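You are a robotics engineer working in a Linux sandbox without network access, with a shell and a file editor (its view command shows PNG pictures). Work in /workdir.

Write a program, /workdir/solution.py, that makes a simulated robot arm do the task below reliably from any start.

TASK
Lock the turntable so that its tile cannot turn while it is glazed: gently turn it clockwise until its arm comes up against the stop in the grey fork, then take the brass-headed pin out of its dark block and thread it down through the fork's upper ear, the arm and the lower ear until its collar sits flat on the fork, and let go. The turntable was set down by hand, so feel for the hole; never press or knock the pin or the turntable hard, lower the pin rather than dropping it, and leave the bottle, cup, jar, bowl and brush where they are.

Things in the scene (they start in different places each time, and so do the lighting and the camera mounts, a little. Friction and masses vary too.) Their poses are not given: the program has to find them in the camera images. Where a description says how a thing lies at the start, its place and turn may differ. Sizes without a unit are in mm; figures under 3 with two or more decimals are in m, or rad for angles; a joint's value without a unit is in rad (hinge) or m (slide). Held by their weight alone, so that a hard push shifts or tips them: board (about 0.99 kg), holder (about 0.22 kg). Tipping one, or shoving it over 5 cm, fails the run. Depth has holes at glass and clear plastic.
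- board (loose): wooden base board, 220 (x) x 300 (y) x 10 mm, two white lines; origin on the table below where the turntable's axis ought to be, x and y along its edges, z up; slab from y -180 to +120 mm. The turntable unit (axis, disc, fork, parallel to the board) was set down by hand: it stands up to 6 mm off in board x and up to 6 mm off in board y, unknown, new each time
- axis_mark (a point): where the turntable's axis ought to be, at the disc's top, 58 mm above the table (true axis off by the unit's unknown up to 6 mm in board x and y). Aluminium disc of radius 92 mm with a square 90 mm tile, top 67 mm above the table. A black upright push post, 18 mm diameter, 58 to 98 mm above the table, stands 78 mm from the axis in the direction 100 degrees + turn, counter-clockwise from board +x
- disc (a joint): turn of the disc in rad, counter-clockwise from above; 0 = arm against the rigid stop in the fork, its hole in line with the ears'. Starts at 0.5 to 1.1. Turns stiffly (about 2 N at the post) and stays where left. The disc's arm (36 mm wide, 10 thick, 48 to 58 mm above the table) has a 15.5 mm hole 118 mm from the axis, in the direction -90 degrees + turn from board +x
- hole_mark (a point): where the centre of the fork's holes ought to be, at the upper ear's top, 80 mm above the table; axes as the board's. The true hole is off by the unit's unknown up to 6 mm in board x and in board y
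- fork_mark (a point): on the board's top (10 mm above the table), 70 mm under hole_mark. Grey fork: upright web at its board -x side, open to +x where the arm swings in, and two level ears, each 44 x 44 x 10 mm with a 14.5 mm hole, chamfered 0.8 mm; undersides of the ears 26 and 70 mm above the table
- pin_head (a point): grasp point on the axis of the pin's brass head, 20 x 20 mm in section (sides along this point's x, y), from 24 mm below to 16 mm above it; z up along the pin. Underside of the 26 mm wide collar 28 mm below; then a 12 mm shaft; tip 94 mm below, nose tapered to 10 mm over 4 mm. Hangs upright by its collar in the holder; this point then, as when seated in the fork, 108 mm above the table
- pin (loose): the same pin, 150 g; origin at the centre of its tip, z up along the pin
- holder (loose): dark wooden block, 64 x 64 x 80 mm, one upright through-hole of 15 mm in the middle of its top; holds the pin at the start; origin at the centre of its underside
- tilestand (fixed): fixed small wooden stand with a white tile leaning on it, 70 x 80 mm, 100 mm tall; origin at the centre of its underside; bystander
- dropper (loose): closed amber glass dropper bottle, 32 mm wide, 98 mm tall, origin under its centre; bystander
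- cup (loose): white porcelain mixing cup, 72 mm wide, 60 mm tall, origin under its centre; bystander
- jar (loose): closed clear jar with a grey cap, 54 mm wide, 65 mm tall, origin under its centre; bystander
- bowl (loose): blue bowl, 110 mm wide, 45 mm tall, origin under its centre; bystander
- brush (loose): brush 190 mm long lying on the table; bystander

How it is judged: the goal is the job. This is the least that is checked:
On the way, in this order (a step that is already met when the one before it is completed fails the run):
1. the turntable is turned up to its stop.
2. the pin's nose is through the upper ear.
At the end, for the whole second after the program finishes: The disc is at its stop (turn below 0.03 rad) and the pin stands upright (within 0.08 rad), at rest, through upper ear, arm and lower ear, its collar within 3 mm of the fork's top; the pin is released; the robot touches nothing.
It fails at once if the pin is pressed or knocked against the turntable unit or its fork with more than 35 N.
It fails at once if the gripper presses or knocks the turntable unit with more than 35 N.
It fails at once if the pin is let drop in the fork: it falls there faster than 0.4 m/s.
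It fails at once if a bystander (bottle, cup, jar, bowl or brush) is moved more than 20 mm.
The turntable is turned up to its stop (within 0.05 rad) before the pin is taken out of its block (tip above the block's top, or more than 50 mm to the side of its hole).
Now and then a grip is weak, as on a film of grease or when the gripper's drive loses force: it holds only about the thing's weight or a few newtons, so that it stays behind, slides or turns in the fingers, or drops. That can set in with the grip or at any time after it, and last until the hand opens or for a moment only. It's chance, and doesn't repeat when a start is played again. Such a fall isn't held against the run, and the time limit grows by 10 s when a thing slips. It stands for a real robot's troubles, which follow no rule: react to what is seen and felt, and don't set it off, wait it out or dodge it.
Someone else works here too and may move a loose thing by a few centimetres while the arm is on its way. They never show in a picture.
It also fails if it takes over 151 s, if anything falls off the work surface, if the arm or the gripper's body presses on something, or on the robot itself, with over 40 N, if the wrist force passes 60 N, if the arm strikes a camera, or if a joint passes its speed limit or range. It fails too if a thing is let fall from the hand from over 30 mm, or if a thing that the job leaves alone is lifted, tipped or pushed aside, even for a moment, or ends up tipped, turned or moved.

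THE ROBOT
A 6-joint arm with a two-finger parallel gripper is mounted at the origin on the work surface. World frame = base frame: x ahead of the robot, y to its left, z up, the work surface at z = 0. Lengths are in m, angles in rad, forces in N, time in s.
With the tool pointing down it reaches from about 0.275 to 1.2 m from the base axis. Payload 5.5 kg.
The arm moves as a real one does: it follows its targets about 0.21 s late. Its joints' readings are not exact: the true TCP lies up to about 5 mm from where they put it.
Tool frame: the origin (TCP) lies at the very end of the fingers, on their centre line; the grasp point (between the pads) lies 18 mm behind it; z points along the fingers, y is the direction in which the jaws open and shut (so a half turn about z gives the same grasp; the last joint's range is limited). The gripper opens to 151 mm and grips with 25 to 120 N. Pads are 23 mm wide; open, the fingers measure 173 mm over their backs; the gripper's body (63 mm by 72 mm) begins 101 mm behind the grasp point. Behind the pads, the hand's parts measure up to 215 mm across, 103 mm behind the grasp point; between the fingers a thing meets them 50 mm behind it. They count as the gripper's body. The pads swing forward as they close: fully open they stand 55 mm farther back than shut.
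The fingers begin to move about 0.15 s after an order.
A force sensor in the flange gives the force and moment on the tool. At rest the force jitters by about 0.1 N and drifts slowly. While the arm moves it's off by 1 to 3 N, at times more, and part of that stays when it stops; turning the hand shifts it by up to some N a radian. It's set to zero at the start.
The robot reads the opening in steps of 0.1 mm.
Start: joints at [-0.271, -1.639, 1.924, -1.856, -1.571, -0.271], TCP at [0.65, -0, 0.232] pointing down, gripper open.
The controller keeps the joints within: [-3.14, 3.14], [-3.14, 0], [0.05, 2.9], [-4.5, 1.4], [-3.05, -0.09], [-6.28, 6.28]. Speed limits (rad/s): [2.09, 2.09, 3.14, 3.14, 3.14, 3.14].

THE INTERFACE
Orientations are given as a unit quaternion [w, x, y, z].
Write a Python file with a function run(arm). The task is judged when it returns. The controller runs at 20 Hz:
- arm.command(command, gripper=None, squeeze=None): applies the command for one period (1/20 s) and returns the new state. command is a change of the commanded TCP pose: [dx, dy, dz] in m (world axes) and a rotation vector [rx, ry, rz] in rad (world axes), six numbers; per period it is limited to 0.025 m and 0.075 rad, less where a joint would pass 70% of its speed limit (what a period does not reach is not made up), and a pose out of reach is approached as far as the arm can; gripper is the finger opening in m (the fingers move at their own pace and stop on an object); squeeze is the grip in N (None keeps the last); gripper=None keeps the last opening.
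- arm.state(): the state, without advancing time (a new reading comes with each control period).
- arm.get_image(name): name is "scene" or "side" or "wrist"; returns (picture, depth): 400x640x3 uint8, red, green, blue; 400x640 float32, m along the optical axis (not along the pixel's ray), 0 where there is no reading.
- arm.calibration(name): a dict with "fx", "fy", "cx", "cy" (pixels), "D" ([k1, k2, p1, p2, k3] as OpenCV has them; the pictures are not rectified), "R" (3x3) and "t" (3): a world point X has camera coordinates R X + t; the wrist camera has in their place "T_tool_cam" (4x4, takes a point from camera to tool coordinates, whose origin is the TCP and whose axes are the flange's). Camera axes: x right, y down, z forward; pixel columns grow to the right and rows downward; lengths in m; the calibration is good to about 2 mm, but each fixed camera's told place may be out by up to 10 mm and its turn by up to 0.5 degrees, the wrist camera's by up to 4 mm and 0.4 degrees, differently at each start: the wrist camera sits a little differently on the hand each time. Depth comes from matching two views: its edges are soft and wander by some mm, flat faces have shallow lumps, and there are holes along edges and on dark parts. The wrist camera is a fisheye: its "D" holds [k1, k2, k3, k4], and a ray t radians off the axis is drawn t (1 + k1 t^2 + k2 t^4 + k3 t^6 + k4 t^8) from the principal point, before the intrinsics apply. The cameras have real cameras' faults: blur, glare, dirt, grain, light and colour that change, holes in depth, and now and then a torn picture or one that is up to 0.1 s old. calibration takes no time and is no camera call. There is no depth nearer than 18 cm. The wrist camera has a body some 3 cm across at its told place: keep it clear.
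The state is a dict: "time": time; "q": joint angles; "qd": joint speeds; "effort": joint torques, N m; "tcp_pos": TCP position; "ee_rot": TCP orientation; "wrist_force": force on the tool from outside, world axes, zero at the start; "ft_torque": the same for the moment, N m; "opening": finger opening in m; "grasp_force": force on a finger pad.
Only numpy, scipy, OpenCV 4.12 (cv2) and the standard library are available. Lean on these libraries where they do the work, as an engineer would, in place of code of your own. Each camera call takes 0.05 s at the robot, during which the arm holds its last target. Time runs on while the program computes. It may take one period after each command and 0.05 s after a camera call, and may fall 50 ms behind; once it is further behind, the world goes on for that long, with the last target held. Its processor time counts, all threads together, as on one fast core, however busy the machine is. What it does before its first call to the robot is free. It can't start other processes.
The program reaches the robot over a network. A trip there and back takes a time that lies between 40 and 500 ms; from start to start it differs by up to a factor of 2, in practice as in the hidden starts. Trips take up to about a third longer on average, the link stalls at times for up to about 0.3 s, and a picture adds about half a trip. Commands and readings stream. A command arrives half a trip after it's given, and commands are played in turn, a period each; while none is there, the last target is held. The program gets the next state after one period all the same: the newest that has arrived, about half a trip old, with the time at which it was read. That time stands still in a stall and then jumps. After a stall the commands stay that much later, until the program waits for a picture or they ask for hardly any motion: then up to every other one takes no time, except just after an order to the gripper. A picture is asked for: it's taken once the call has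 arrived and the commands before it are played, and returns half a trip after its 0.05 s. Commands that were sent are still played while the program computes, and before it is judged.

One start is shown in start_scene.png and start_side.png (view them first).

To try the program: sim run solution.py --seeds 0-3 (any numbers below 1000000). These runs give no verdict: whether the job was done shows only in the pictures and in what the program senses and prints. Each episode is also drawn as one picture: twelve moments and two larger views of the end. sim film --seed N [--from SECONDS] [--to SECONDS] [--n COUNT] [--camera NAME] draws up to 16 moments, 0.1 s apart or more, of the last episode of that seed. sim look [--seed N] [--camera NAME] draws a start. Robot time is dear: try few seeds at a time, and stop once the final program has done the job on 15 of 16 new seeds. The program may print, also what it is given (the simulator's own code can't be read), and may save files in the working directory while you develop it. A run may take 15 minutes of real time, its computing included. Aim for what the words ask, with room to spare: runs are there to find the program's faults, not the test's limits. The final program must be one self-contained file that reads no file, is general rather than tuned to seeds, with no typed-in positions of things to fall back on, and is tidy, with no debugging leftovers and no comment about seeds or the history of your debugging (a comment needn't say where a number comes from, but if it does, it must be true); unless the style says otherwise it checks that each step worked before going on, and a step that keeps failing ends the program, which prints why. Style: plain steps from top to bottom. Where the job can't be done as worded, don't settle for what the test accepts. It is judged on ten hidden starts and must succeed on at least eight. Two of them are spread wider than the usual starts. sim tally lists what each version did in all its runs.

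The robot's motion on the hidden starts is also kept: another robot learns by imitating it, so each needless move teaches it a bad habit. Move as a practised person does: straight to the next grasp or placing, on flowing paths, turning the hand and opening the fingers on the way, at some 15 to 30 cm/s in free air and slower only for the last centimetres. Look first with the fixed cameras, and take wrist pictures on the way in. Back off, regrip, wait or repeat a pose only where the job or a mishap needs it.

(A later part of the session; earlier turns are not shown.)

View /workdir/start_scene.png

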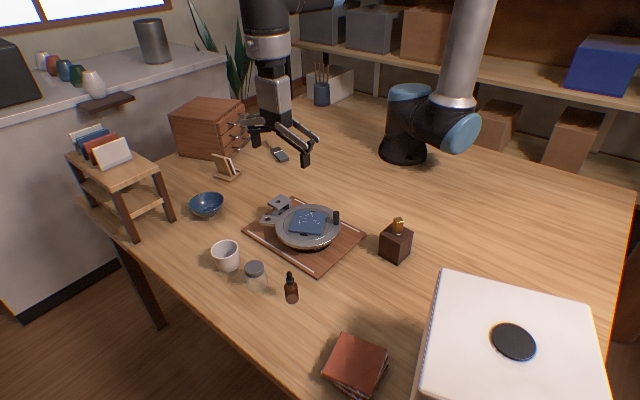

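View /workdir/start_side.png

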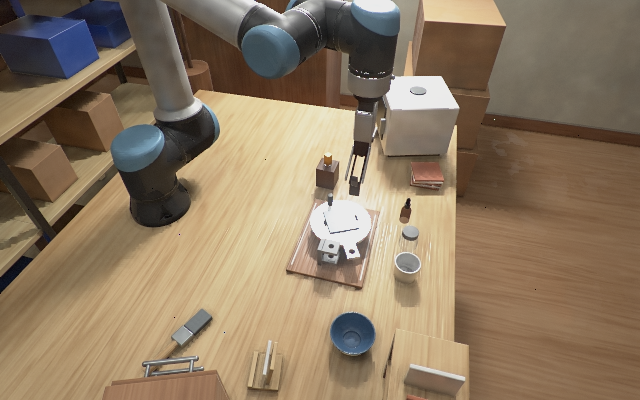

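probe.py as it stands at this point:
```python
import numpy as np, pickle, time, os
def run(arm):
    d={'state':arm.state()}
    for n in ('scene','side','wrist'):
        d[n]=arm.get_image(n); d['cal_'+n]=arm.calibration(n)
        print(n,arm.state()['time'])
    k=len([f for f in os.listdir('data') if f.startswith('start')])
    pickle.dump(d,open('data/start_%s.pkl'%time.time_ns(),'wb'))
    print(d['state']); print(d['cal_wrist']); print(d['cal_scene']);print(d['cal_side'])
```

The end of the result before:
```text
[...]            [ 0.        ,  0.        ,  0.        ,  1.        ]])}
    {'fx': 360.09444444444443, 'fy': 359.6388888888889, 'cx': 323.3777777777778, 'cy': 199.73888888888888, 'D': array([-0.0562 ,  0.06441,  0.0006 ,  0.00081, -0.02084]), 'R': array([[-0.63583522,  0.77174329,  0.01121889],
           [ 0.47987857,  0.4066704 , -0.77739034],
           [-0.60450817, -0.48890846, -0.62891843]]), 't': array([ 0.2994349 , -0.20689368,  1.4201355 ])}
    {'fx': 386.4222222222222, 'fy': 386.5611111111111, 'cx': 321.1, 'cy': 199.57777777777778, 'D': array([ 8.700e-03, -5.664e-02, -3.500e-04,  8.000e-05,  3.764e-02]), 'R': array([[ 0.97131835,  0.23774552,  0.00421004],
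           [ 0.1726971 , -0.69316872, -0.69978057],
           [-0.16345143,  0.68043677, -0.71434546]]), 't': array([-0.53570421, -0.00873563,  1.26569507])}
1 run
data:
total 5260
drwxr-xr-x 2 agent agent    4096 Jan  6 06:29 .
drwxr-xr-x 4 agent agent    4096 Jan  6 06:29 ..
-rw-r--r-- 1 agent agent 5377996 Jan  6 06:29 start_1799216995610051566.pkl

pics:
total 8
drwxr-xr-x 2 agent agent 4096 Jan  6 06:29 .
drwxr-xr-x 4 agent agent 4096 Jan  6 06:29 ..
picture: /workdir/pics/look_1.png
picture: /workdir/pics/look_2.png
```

```bash
cd /workdir; sim run probe.py --seeds 1-9 | grep -E "seed|wrist 1|side [0-9]|scene [0-9]"; cat > v.py <<'E'
import pickle,glob,cv2,numpy as np
fs=sorted(glob.glob('data/start*'))
for n in ('scene','side','wrist'):
    ims=[pickle.load(open(f,'rb'))[n][0][...,::-1] for f in fs[:9]]
    cv2.imwrite('pics/all_%s.png'%n,np.vstack([np.hstack(ims[i:i+3]) for i in (0,3,6)]))
E
python3 v.py
```

View /workdir/pics/all_scene.png

View /workdir/pics/all_side.png

View /workdir/pics/all_wrist.png

```text
seed 1: ran (3.12 s)
    scene 0.4167
    side 0.9917
    wrist 1.6417
seed 2: ran (3.74 s)
    scene 0.55
    side 1.3667
seed 3: ran (3.17 s)
    scene 0.4417
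    side 1.05
    wrist 1.6583
seed 4: ran (3.2 s)
    scene 0.4583
    side 1.1
    wrist 1.7083
seed 5: ran (2.76 s)
    scene 0.3333
    side 0.8167
    wrist 1.3
seed 6: ran (3.78 s)
    scene 0.5583
    side 1.4083
seed 7: ran (3.39 s)
    scene 0.4417
    side 1.1167
    wrist 1.8833
seed 8: ran (2.87 s)
    scene 0.3833
    side 0.8917
    wrist 1.4167
seed 9: ran (2.8 s)
    scene 0.3333
    side 0.85
    wrist 1.3167
```

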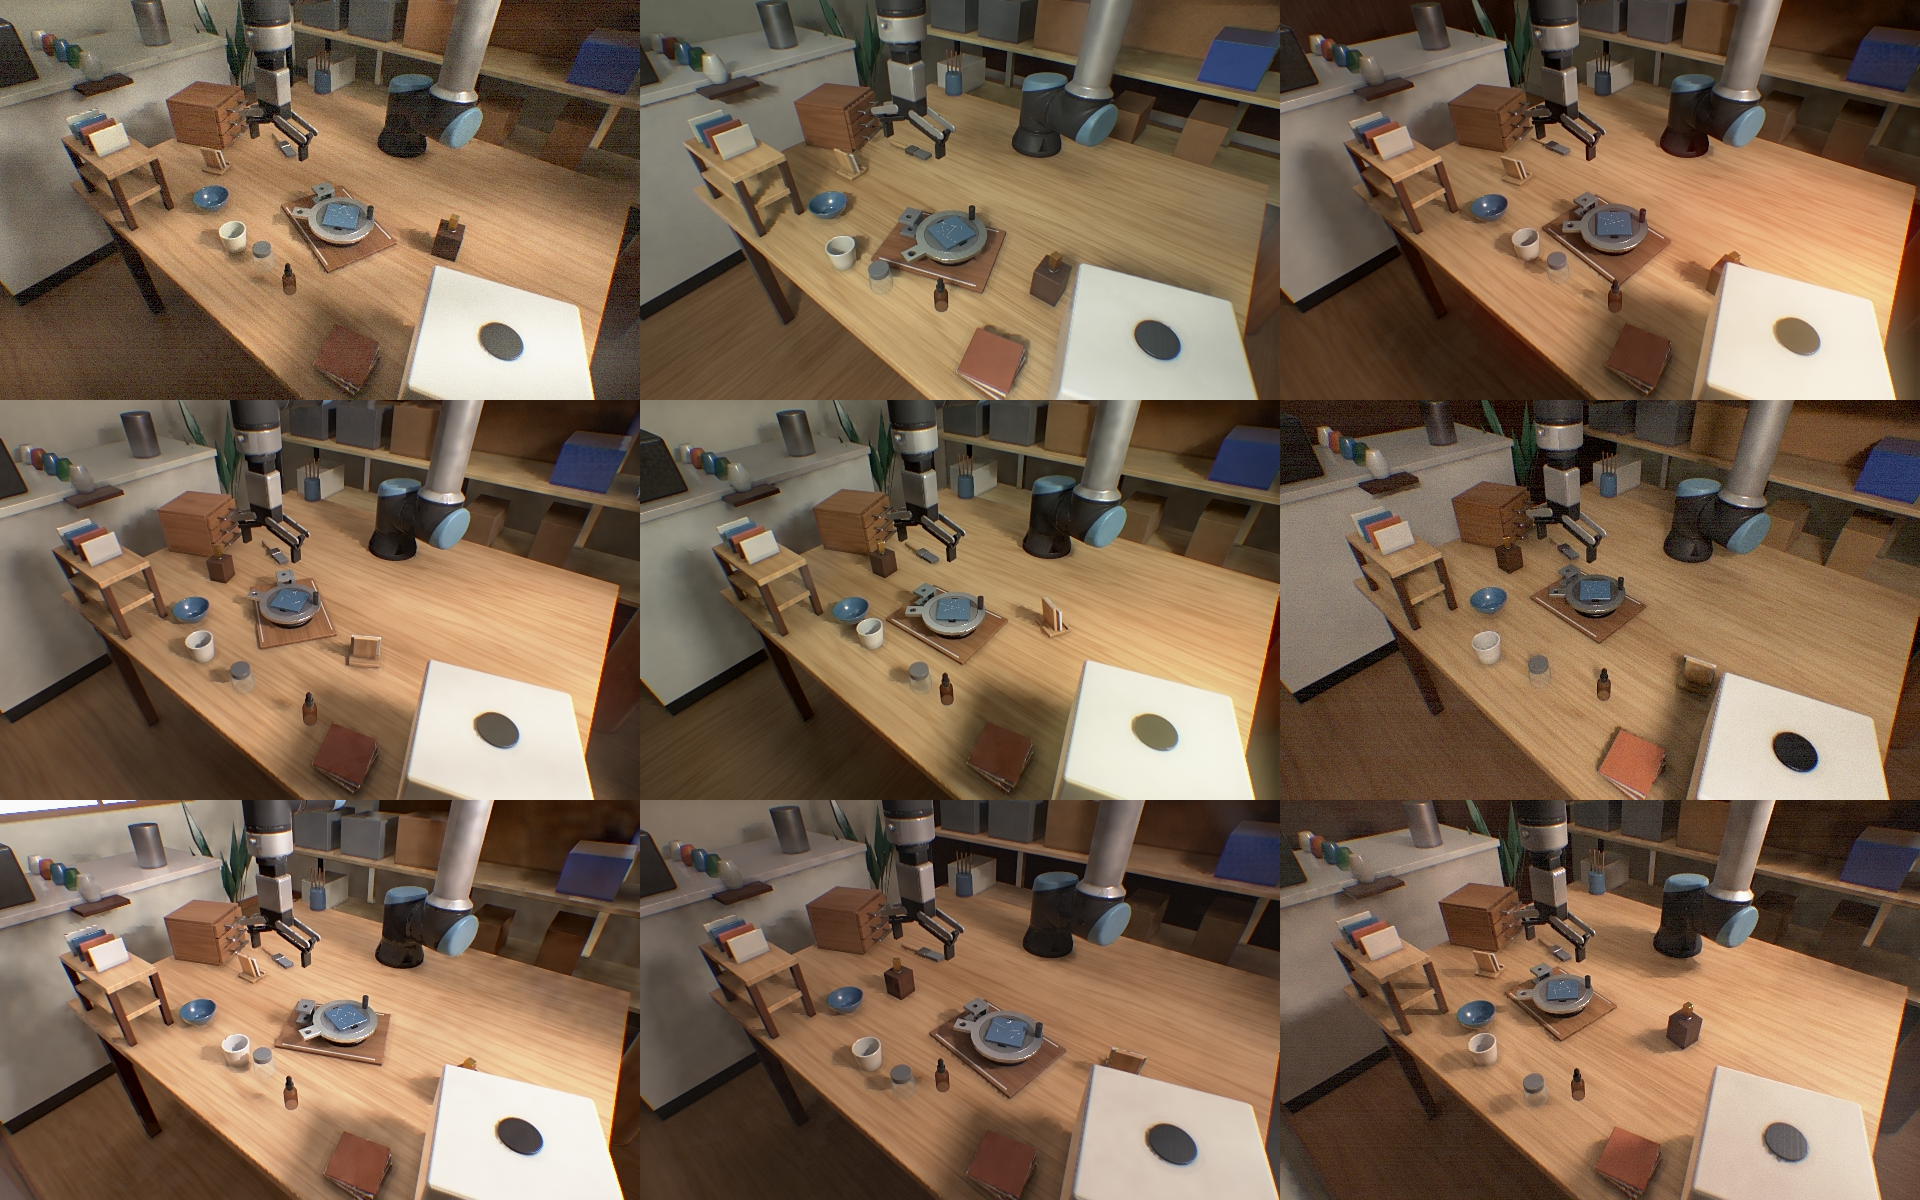

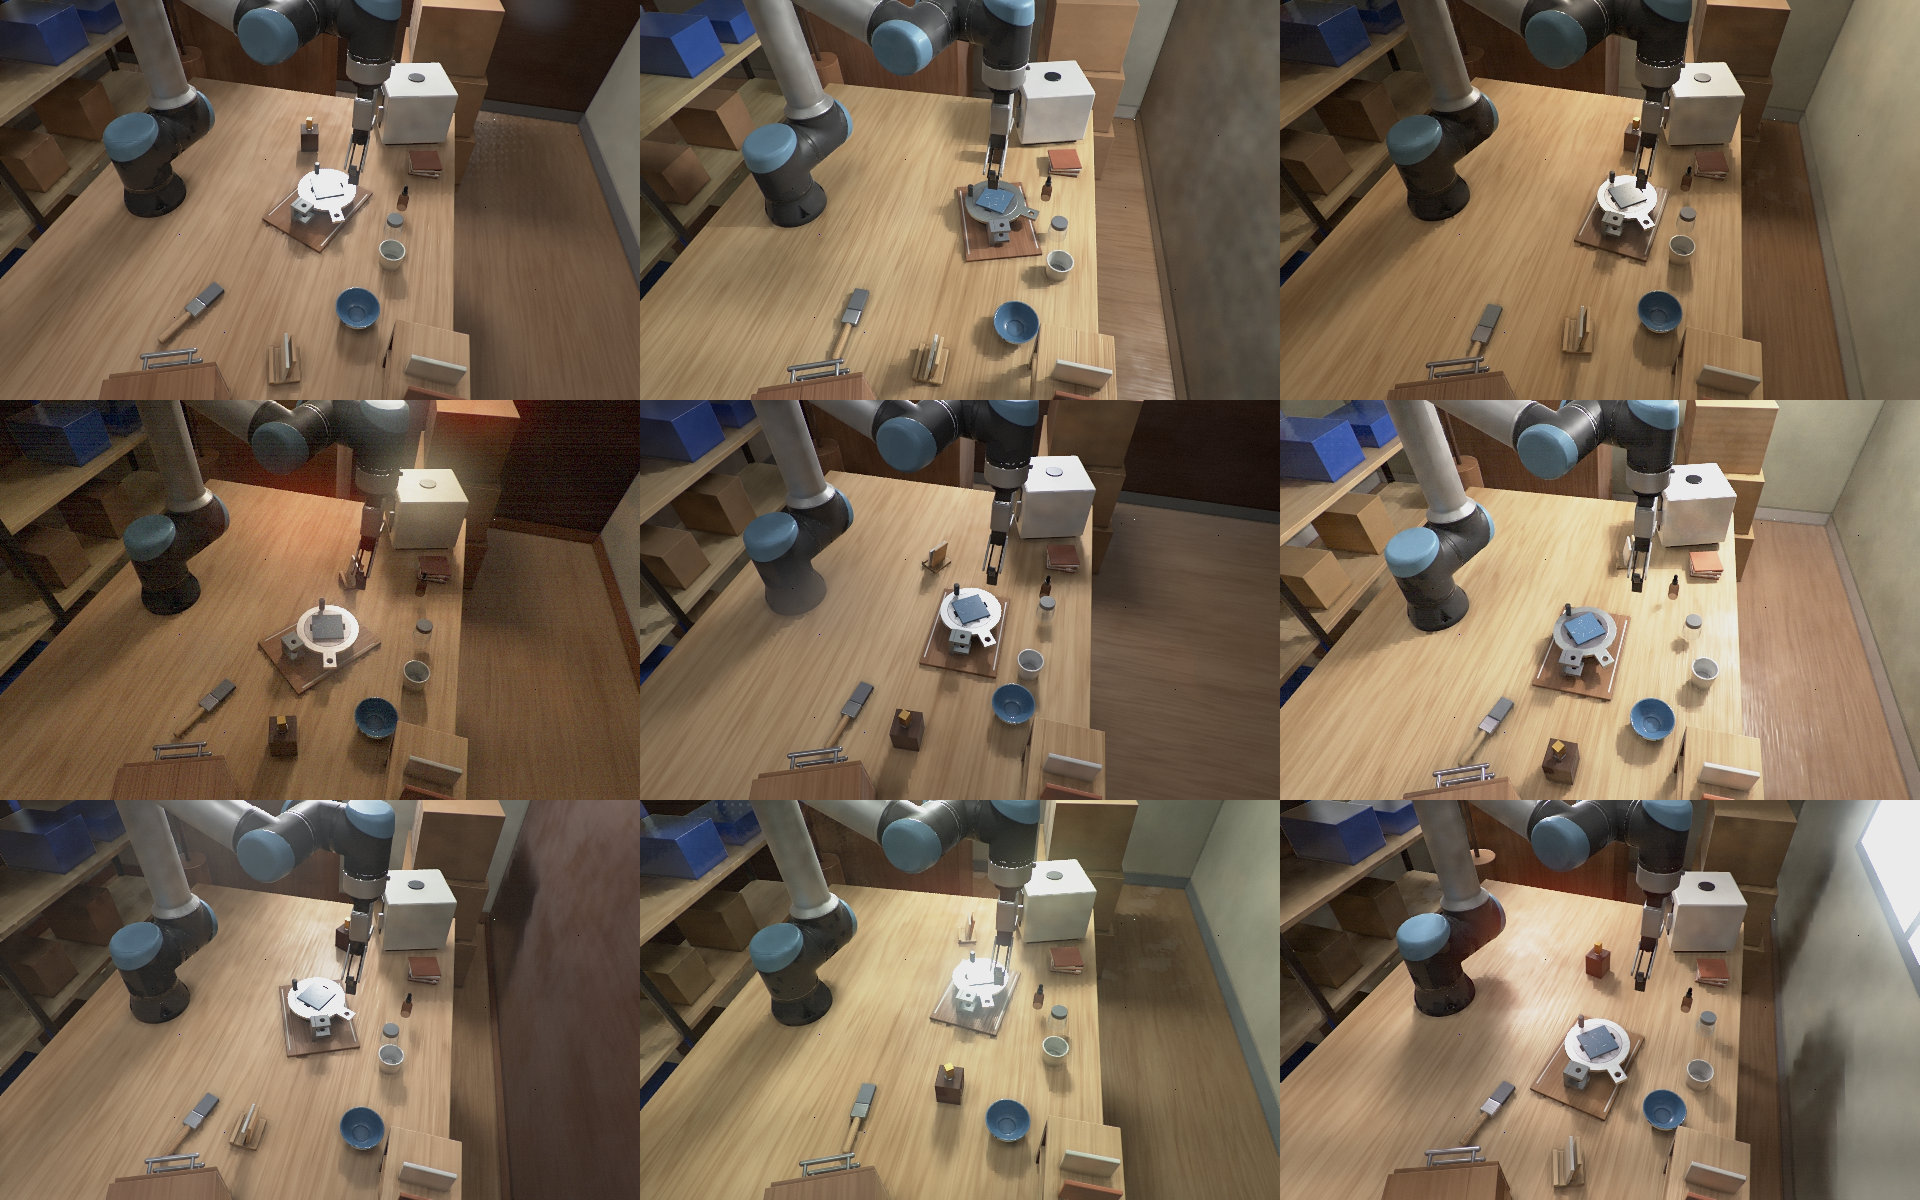

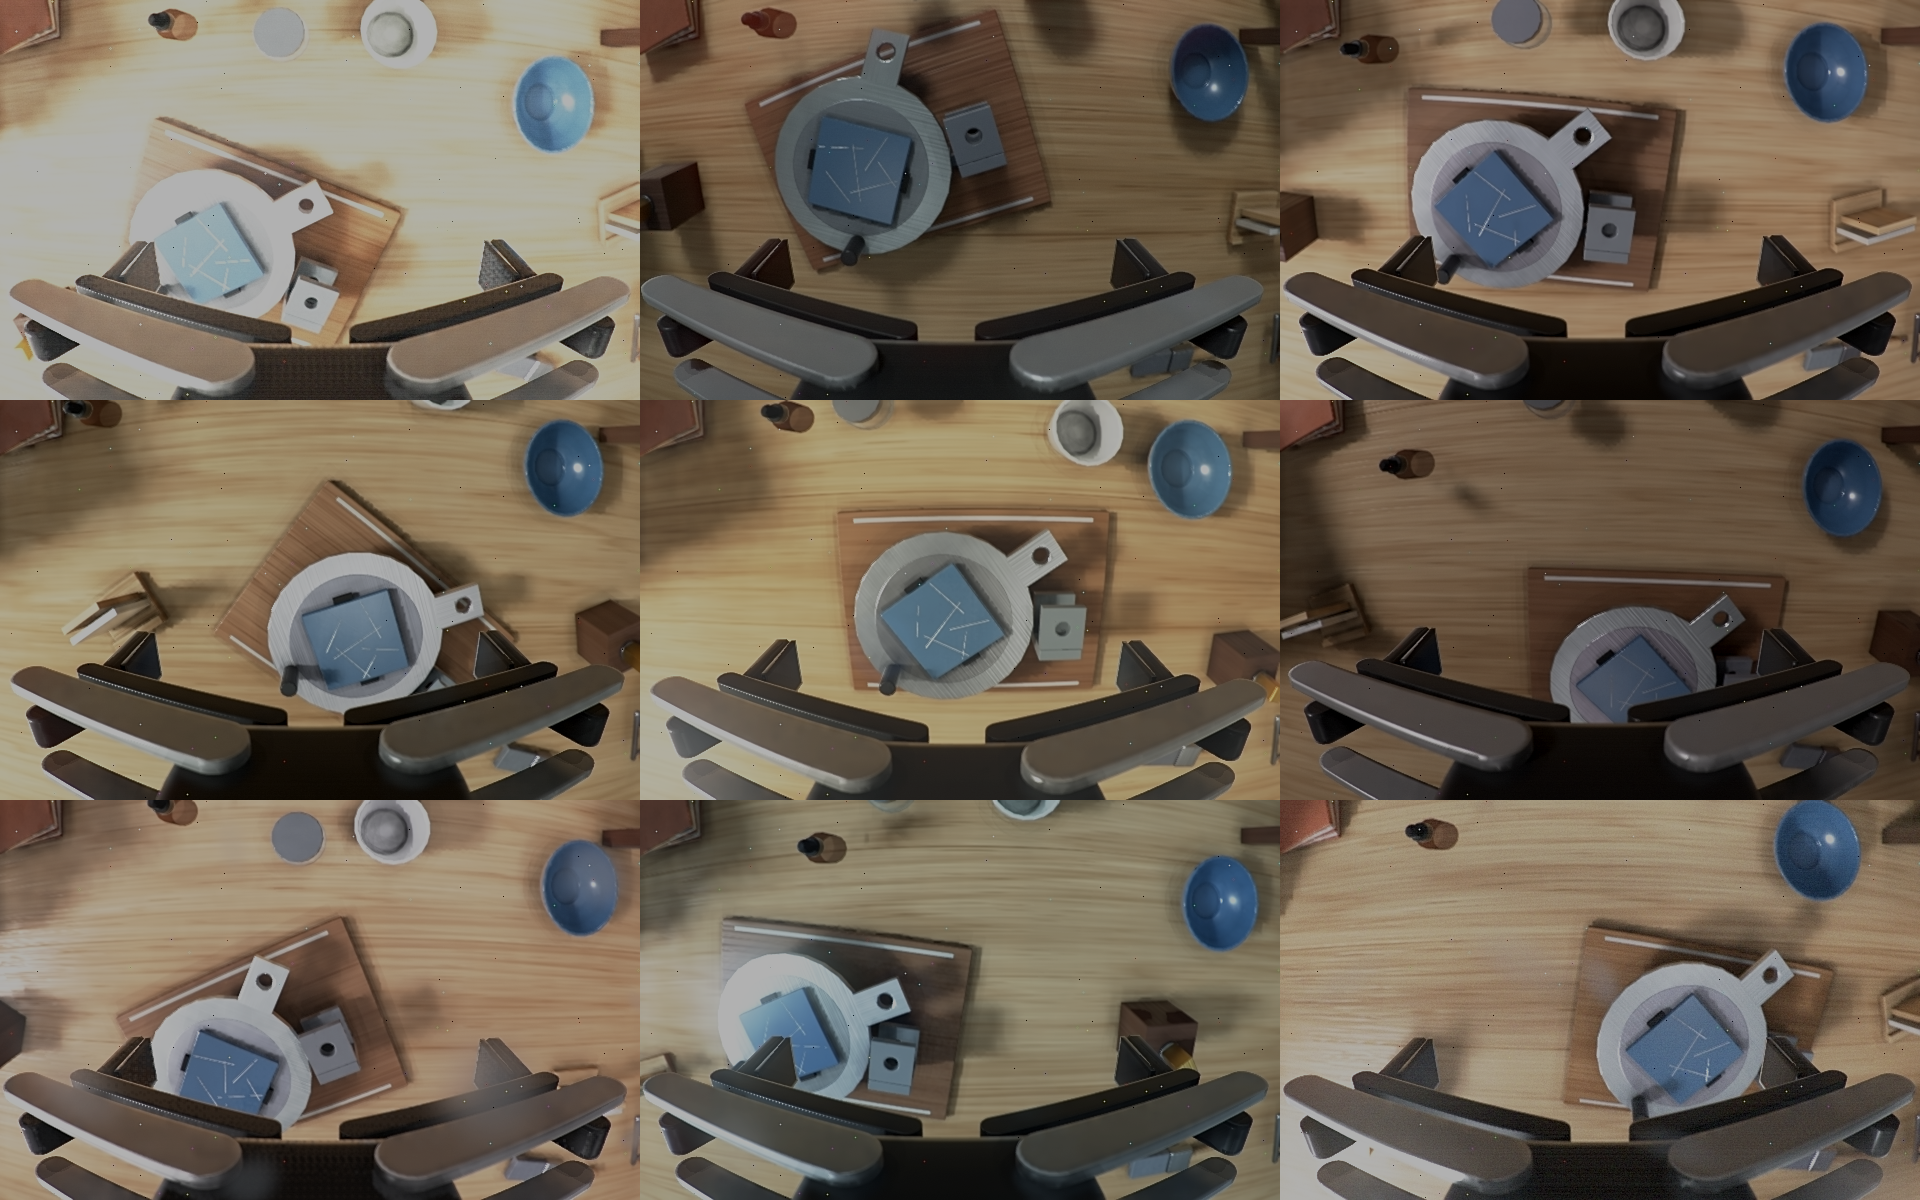

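```bash
cd /workdir; cat > lib.py <<'E'
import pickle,glob,cv2,numpy as np
from scipy.spatial.transform import Rotation as Rot
def K(c): return np.array([[c['fx'],0,c['cx']],[0,c['fy'],c['cy']],[0,0,1.]])
def rays(c):
    u,v=np.meshgrid(np.arange(640.),np.arange(400.))
    p=np.stack([u,v],-1).reshape(-1,1,2)
    n=(cv2.fisheye.undistortPoints if 'T_tool_cam' in c else cv2.undistortPoints)(p,K(c),np.array(c['D'])).reshape(400,640,2)
    return np.dstack([n,np.ones((400,640))])
def pose(c,s):
    if 'R' in c: return c['R'].T,-c['R'].T@c['t']
    R=Rot.from_quat(s['ee_rot'],scalar_first=True).as_matrix();T=c['T_tool_cam']
    return R@T[:3,:3],R@T[:3,3]+s['tcp_pos']
def cloud(d,n):
    c=d['cal_'+n];R,t=pose(c,d['state'])
    return (rays(c)*d[n][1][...,None])@R.T+t, d[n][1]>0
def top(P,ok,col=None,res=.002,x0=.3,x1=1.,y0=-.55,y1=.55):
    P=P[ok];m=(P[:,2]<.14)&(P[:,0]>x0)&(P[:,0]<x1)&(P[:,1]>y0)&(P[:,1]<y1)
    P=P[m];o=np.argsort(P[:,2]);P=P[o]
    im=np.zeros((int((x1-x0)/res)+1,int((y1-y0)/res)+1,3),np.uint8)
    c=cv2.applyColorMap(np.clip((P[:,2]+.01)/.15*255,0,255).astype(np.uint8)[:,None],cv2.COLORMAP_TURBO)[:,0] if col is None else col[ok][m][o][:,::-1]
    im[((x1-P[:,0])/res).astype(int),((y1-P[:,1])/res).astype(int)]=c
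    return im
E
cat > v.py <<'E'
from lib import *
fs=sorted(glob.glob('data/start*'))
rows=[]
for k in (0,2,3,6):
    d=pickle.load(open(fs[k],'rb'))
    rows.append(np.hstack([top(*cloud(d,n)) for n in ('scene','side','wrist')]))
cv2.imwrite('pics/a.png',np.vstack(rows))
rows=[]
for k in (0,1,4):
    d=pickle.load(open(fs[k],'rb'));r=[]
    for n in ('scene','side','wrist'):
        P,ok=cloud(d,n)
        im=cv2.applyColorMap(np.clip((P[...,2]+.01)/.15*255,0,255).astype(np.uint8),cv2.COLORMAP_TURBO);im[~ok]=0;r.append(im)
    rows.append(np.hstack(r))
cv2.imwrite('pics/b.png',np.vstack(rows))
E
python3 v.py
```

View /workdir/pics/a.png

View /workdir/pics/b.png

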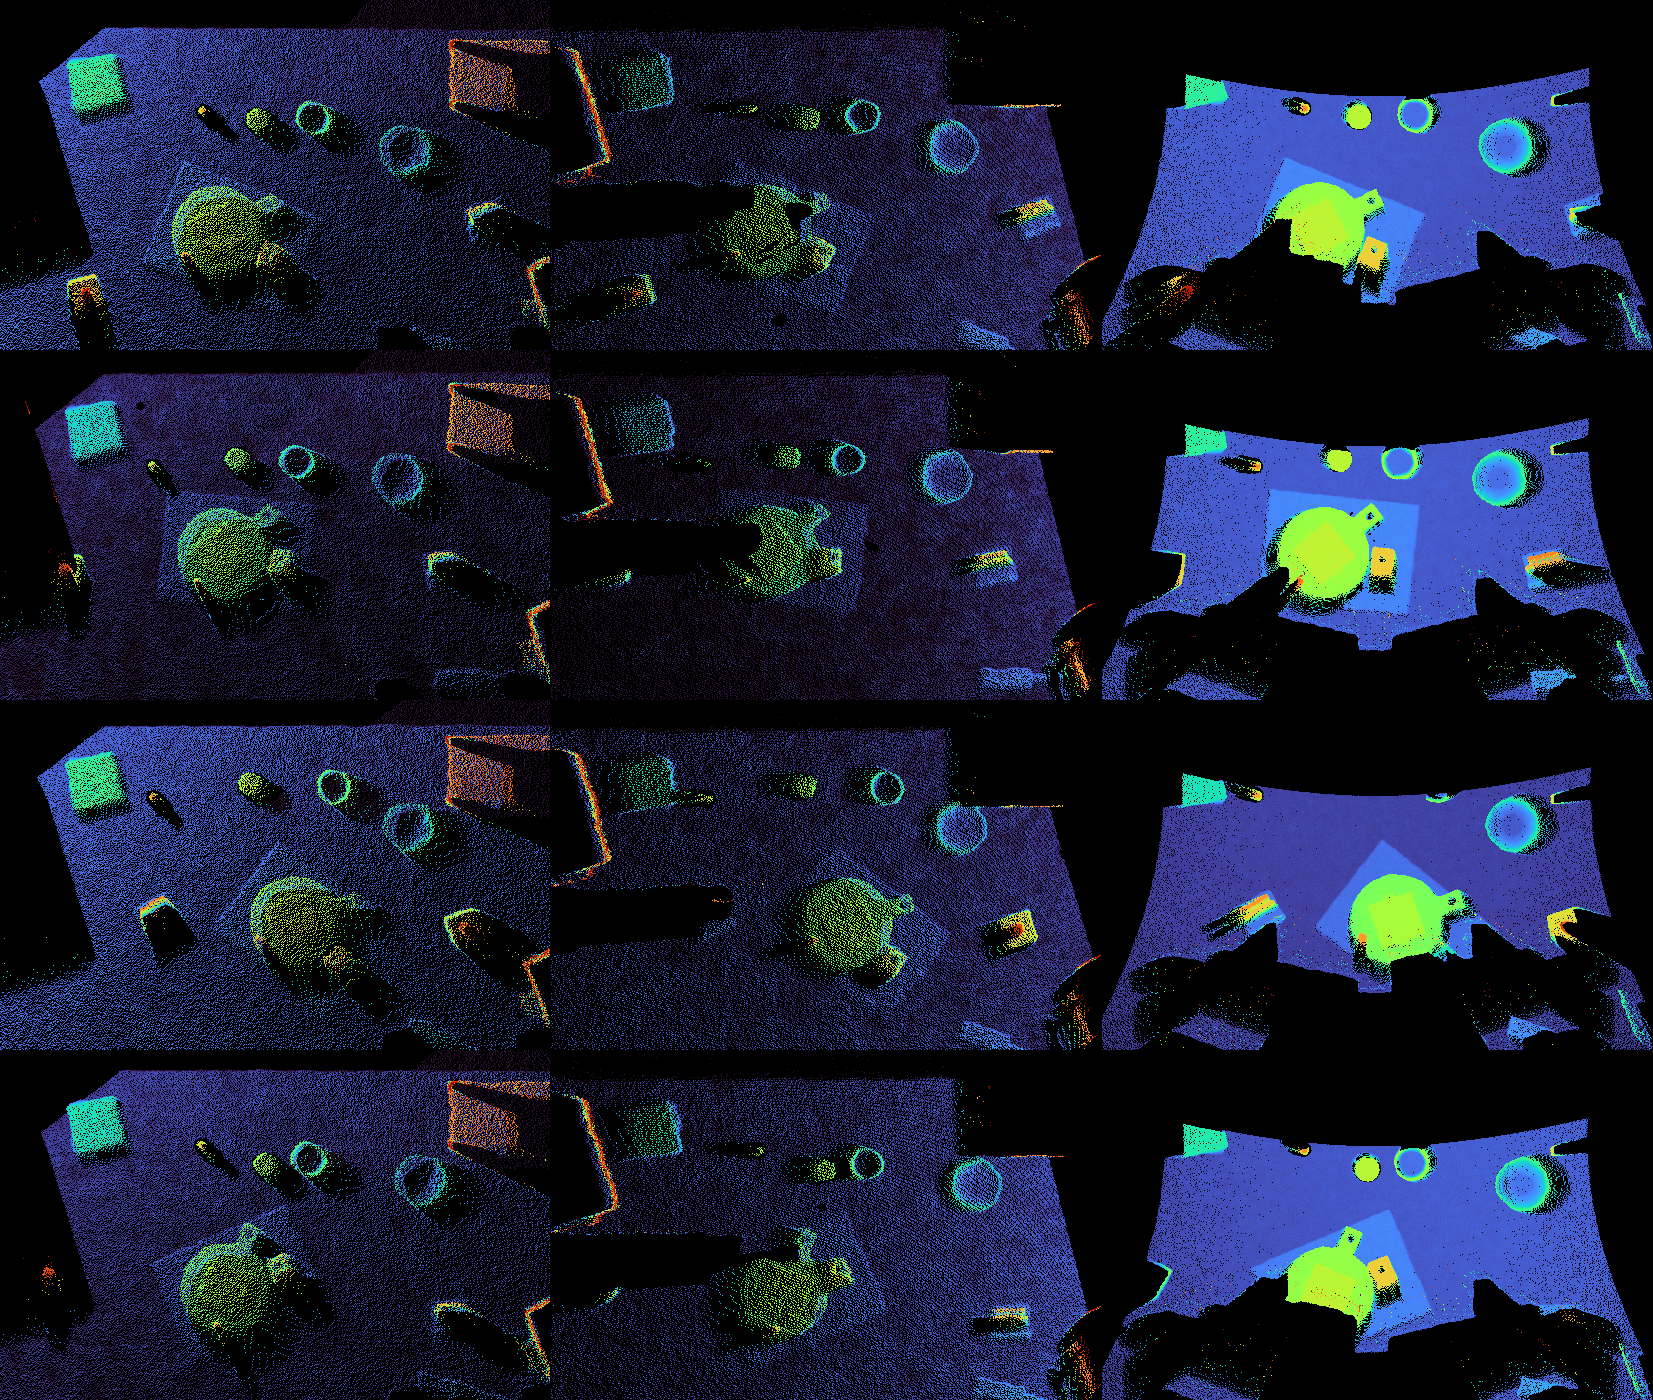

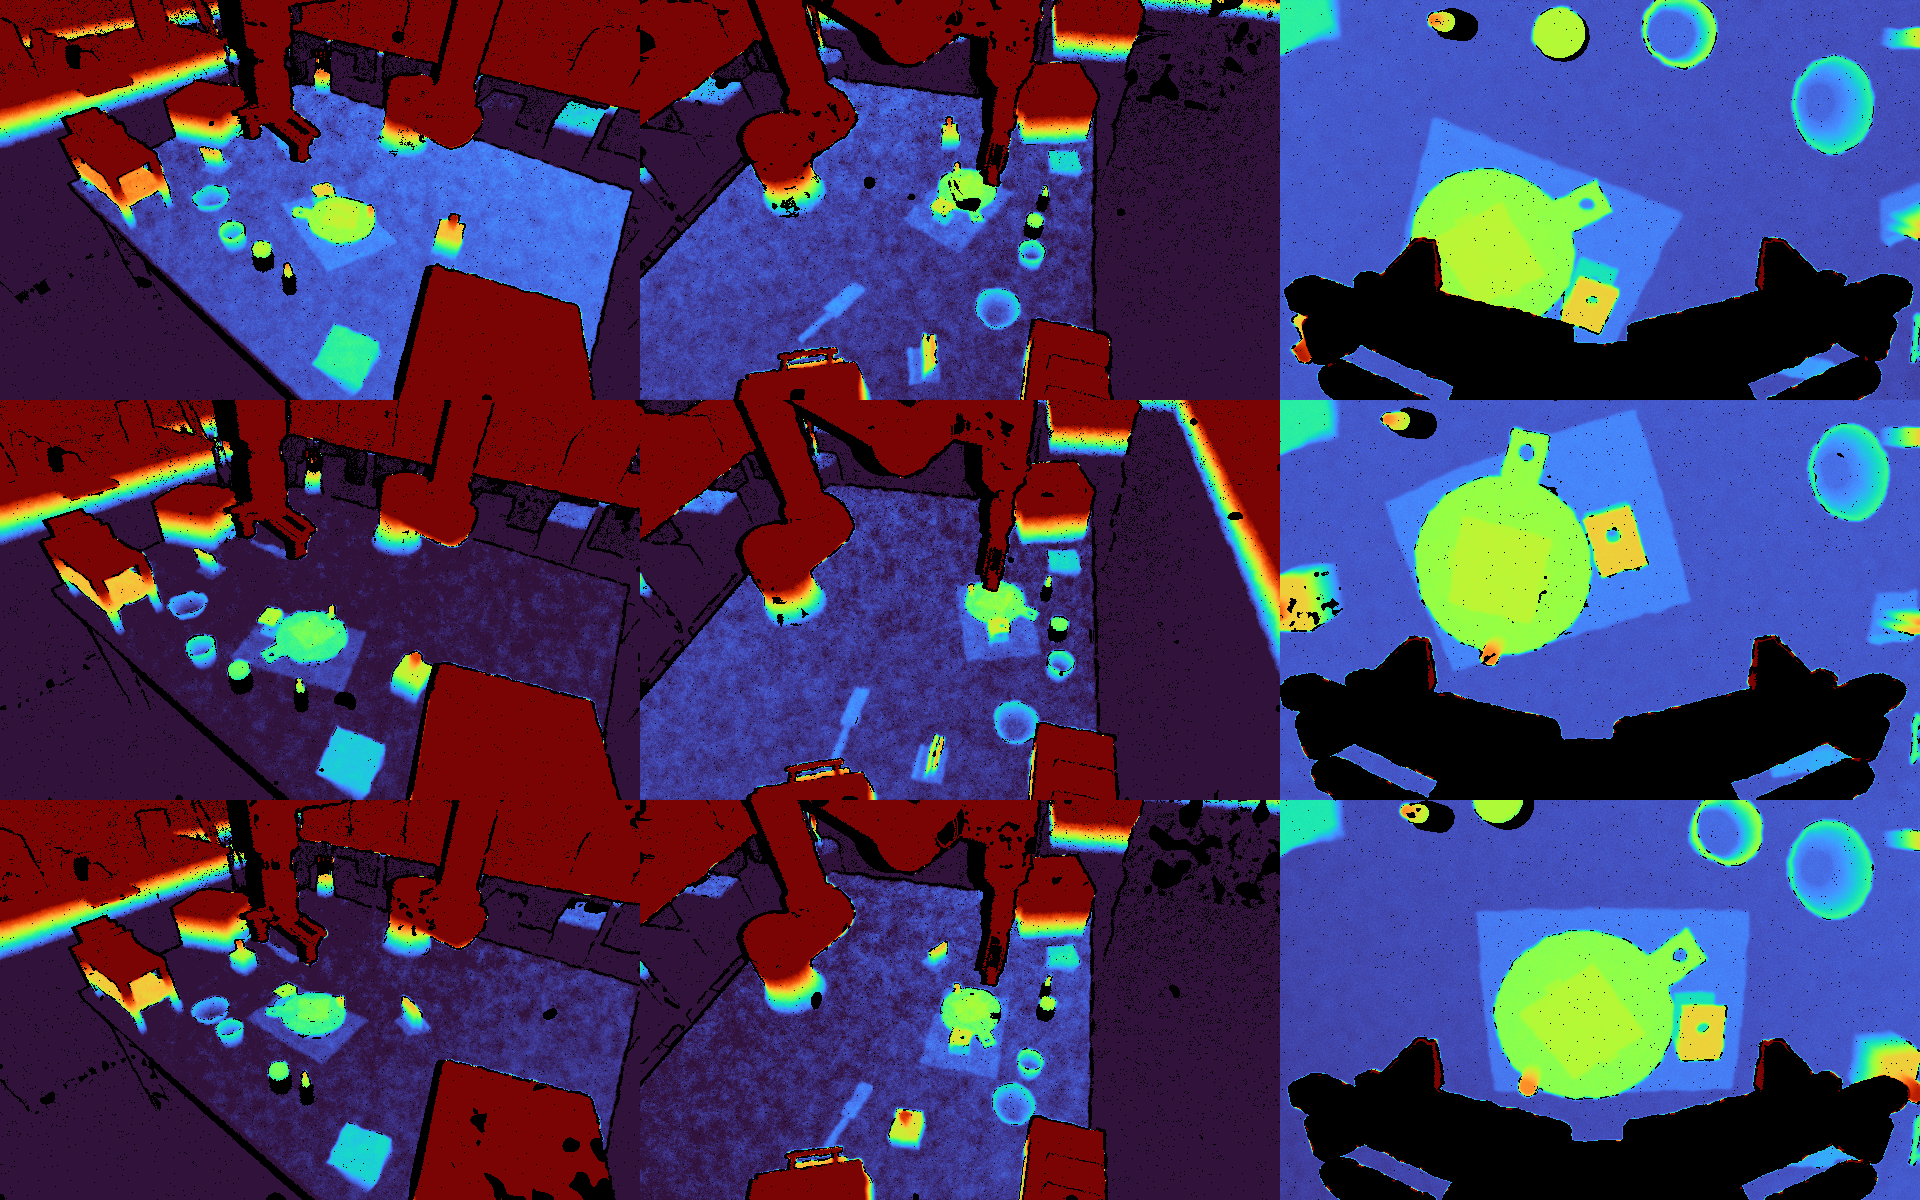

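```bash
cd /workdir; cat > v.py <<'E'
from lib import *
np.set_printoptions(precision=4,suppress=True)
fs=sorted(glob.glob('data/start*'))
for f in fs:
    d=pickle.load(open(f,'rb'));c=d['cal_wrist']
    out=[c['T_tool_cam'][:3,3],Rot.from_matrix(c['T_tool_cam'][:3,:3]).as_euler('zxy',degrees=True)]
    for n in ('scene','side','wrist'):
        P,ok=cloud(d,n);P=P[ok];P=P[(abs(P[:,2])<.025)&(P[:,0]>.3)&(P[:,0]<.9)&(abs(P[:,1])<.5)]
        A=np.c_[P[:,0]-.6,P[:,1],np.ones(len(P))];m=np.ones(len(P),bool)
        for t in (.01,.006,.004,.004,.003):
            k=np.linalg.lstsq(A[m],P[m,2],rcond=None)[0];r=P[:,2]-A@k;m=abs(r)<t
        out+= [k*1000]
    D=d['wrist'][1];print(*[np.round(o,4 if i==0 else 1) for i,o in enumerate(out)],r[m].std().round(4))
print(pose(d['cal_scene'],0)[1],pose(d['cal_side'],0)[1])
d=pickle.load(open(fs[4],'rb'))
P,ok=cloud(d,'wrist')
im=cv2.applyColorMap(np.clip((P[...,2]+.01)/.12*255,0,255).astype(np.uint8),cv2.COLORMAP_TURBO);im[~ok]=0
cr=lambda a:cv2.resize(a[100:310,190:480],None,fx=3.3,fy=3.3,interpolation=cv2.INTER_CUBIC)
cv2.imwrite('pics/a.png',np.hstack([cr(d['wrist'][0][...,::-1]),cr(im)]))
E
python3 v.py
```

View /workdir/pics/a.png

```text
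[ 0.0819  0.002  -0.2228] [ 89.9   0.1 -18. ] [-5.2  6.2  4.6] [-6.9  3.8 -2.4] [1.3 3.6 3.9] 0.0009
[ 0.0819  0.002  -0.2228] [ 89.9   0.1 -18. ] [  2.1   4.7 -10.4] [-3.8 -1.7 -4. ] [ 1.1 -0.3  4.8] 0.0009
[ 0.0819  0.002  -0.2228] [ 89.9   0.1 -18. ] [ 2.3 -3.2 -4.5] [ 1.8 -7.5 -7.5] [0.6 0.9 4.7] 0.0009
[ 0.0819  0.002  -0.2228] [ 89.9   0.1 -18. ] [-5.2  1.1  7.6] [-5.5  4.7 -0.6] [ 0.4 -0.6 -0.7] 0.0009
[ 0.0819  0.002  -0.2228] [ 89.9   0.1 -18. ] [ 0.5  7.6 -9.2] [ 7.2  3.1 -1.4] [ 2.9 -5.3  3. ] 0.0009
[ 0.0819  0.002  -0.2228] [ 89.9   0.1 -18. ] [-3.7 -3.6  3.2] [-0.3  4.3  3.4] [ 2.9 -2.8  1.7] 0.0009
[ 0.0819  0.002  -0.2228] [ 89.9   0.1 -18. ] [ 4.7 -5.7 -0.2] [-2.3 -3.9  0.7] [ 1.6 -5.6  3.9] 0.0009
[ 0.0819  0.002  -0.2228] [ 89.9   0.1 -18. ] [-5.3  1.8  2.2] [-0.2  1.6  3.7] [-1.6 -3.1  5.9] 0.0009
[ 0.0819  0.002  -0.2228] [ 89.9   0.1 -18. ] [3.  0.3 3.5] [ 7.1 -1.3 -0.1] [0.7 0.1 7.4] 0.0009
[ 0.0819  0.002  -0.2228] [ 89.9   0.1 -18. ] [ 2.8  6.3 -6.1] [-3.6  7.6 -4.7] [ 7.  -3.4  4.8] 0.0009
[1.1533 0.5566 0.6998] [ 0.7411 -0.7221  0.9216]
```

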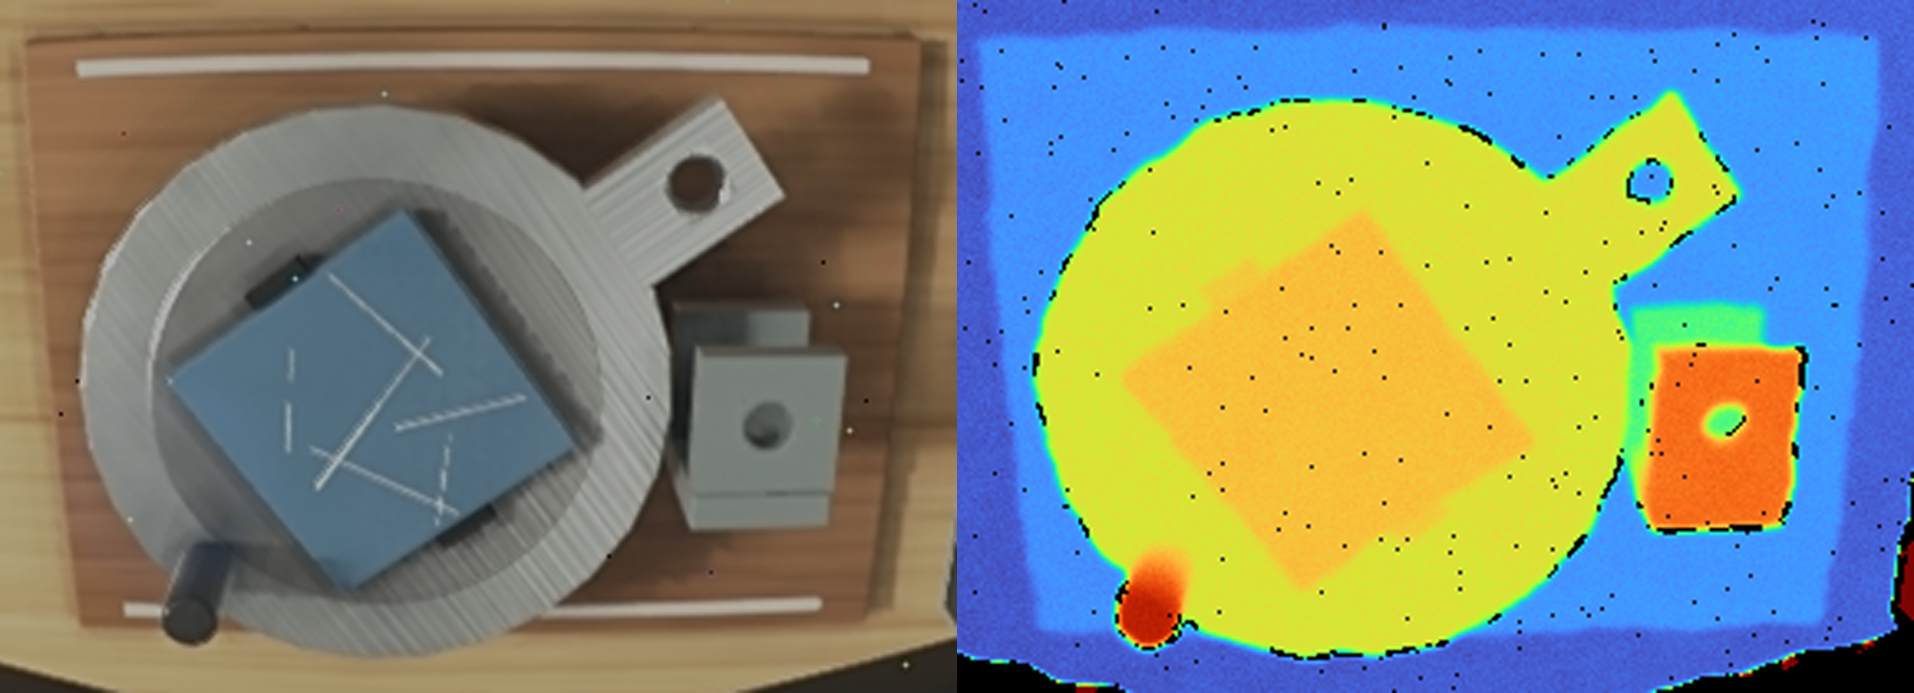

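```bash
cd /workdir; cat > per.py <<'E'
import cv2
import numpy as np
from scipy import ndimage
from scipy.optimize import least_squares
from scipy.spatial.transform import Rotation

SIZE = (860, 520)
CELL = 0.004
GRID_X = np.arange(0.25, 1.0, CELL)
GRID_Y = np.arange(-0.6, 0.6, CELL)

def unit(a):
    return np.stack([np.cos(a), np.sin(a)], -1)
def wrap(a, period=2*np.pi):
    return (a+period/2) % period - period/2
def rot_of(state):
    return Rotation.from_quat(state["ee_rot"], scalar_first=True)

class Camera:
    def __init__(self, name, cal):
        self.name, self.cal = name, cal
        k = np.array([[cal["fx"], 0, cal["cx"]], [0, cal["fy"], cal["cy"]], [0, 0, 1]])
        self.f, self.centre = cal["fx"], (np.array(SIZE) - 1) / 2
        pinhole = np.array([[self.f, 0, self.centre[0]], [0, self.f, self.centre[1]], [0, 0, 1]])
        lens = cv2.fisheye if name == "wrist" else cv2
        self.maps = lens.initUndistortRectifyMap(k, np.array(cal["D"]), np.eye(3), pinhole, SIZE, cv2.CV_32FC1)
        u, v = np.meshgrid(np.arange(SIZE[0]), np.arange(SIZE[1]))
        self.rays = np.dstack([(u - self.centre[0]) / self.f, (v - self.centre[1]) / self.f, np.ones(u.shape)]).astype(np.float32)

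class View:
    def __init__(self, camera, picture, depth, state):
        self.camera = camera
        cal = camera.cal
        if camera.name == "wrist":
            hand = rot_of(state).as_matrix()
            self.rot = hand @ cal["T_tool_cam"][:3, :3]
            self.eye = hand @ cal["T_tool_cam"][:3, 3] + state["tcp_pos"]
        else:
            self.rot, self.eye = cal["R"].T, -cal["R"].T @ cal["t"]
        self.colour = cv2.remap(picture, *camera.maps, cv2.INTER_CUBIC).astype(np.float32)
        self.depth = cv2.remap(depth, *camera.maps, cv2.INTER_NEAREST)
        self.depth[self.depth <= 0] = np.nan
        local = camera.rays * self.depth[..., None]
        p = local[::5, ::5].reshape(-1, 3) @ self.rot.T
        z = p[:, 2] + self.eye[2]
        p = p[(abs(z) < 0.025) & (np.hypot(*(p[:, :2] + self.eye[:2] - [0.6, 0]).T) < 0.55)]
        a = np.c_[p[:, :2], np.ones(len(p))]
        plane = np.array([0, 0, np.percentile(p[:, 2], 25)])
        for band in (0.005, 0.004, 0.004, 0.003, 0.003):
            on = abs(p[:, 2] - a @ plane) < band * max(1, 1.8*self.eye[2])
            plane = np.linalg.lstsq(a[on], p[on, 2], rcond=None)[0]
        self.rot = Rotation.from_rotvec([-plane[1], plane[0], 0]).as_matrix() @ self.rot
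        self.table = self.eye[2] + plane[2]
        self.eye = np.r_[self.eye[:2], -plane[2]]
        self.points = local @ self.rot.T.astype(np.float32) + self.eye.astype(np.float32)
        self.height = np.ascontiguousarray(self.points[..., 2])

    def project(self, x):
        c = (x - self.eye) @ self.rot
        return c[..., :2] / c[..., 2:] * self.camera.f + self.camera.centre, c[..., 2]

    def sample(self, image, x, mode=cv2.INTER_NEAREST):
        uv = self.project(x)[0].astype(np.float32)
        return cv2.remap(image, uv, None, mode, borderValue=(np.nan,) * 4)

    def solid(self, z, thick=0.05):
        x = np.dstack([*np.meshgrid(GRID_X, GRID_Y, indexing="ij"), np.full((len(GRID_X), len(GRID_Y)), z)])
        behind = self.project(x)[1] - self.sample(self.depth, x)
        return ((behind > -0.004) & (behind < thick)).astype(np.float32) - (behind < -0.012)
E
cat > v.py <<'E'
from per import *
import pickle,glob,time
fs=sorted(glob.glob('data/start*'))
rows=[]
for k in (0,2,3,6):
    d=pickle.load(open(fs[k],'rb'));t=time.time()
    V=[View(Camera(n,d['cal_'+n]),*d[n],d['state']) for n in ('scene','side','wrist')]
    print(time.time()-t,[v.table for v in V])
    r=[]
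    for z in (.05,.072,.092,.112,.145):
        r.append((np.dstack([v.solid(z) for v in V])*127+127).astype(np.uint8)[::-1,::-1])
    rows.append(np.hstack(r))
cv2.imwrite('pics/a.png',cv2.resize(np.vstack(rows),None,fx=1.3,fy=1.3))
E
python3 v.py
```

View /workdir/pics/a.png

```text
0.10862135887145996 [np.float64(0.005500474653225784), np.float64(-0.006456709322564702), np.float64(0.004047267667933674)]
0.100860595703125 [np.float64(-0.004144429421410689), np.float64(-0.0020937051546409124), np.float64(0.0047293556859367425)]
0.06318354606628418 [np.float64(0.0060989522999493895), np.float64(-0.0046536901906129025), np.float64(-0.000643940688137834)]
0.06817150115966797 [np.float64(-0.0002338913167908574), np.float64(0.0029917668955383725), np.float64(0.0041187896666320944)]
```

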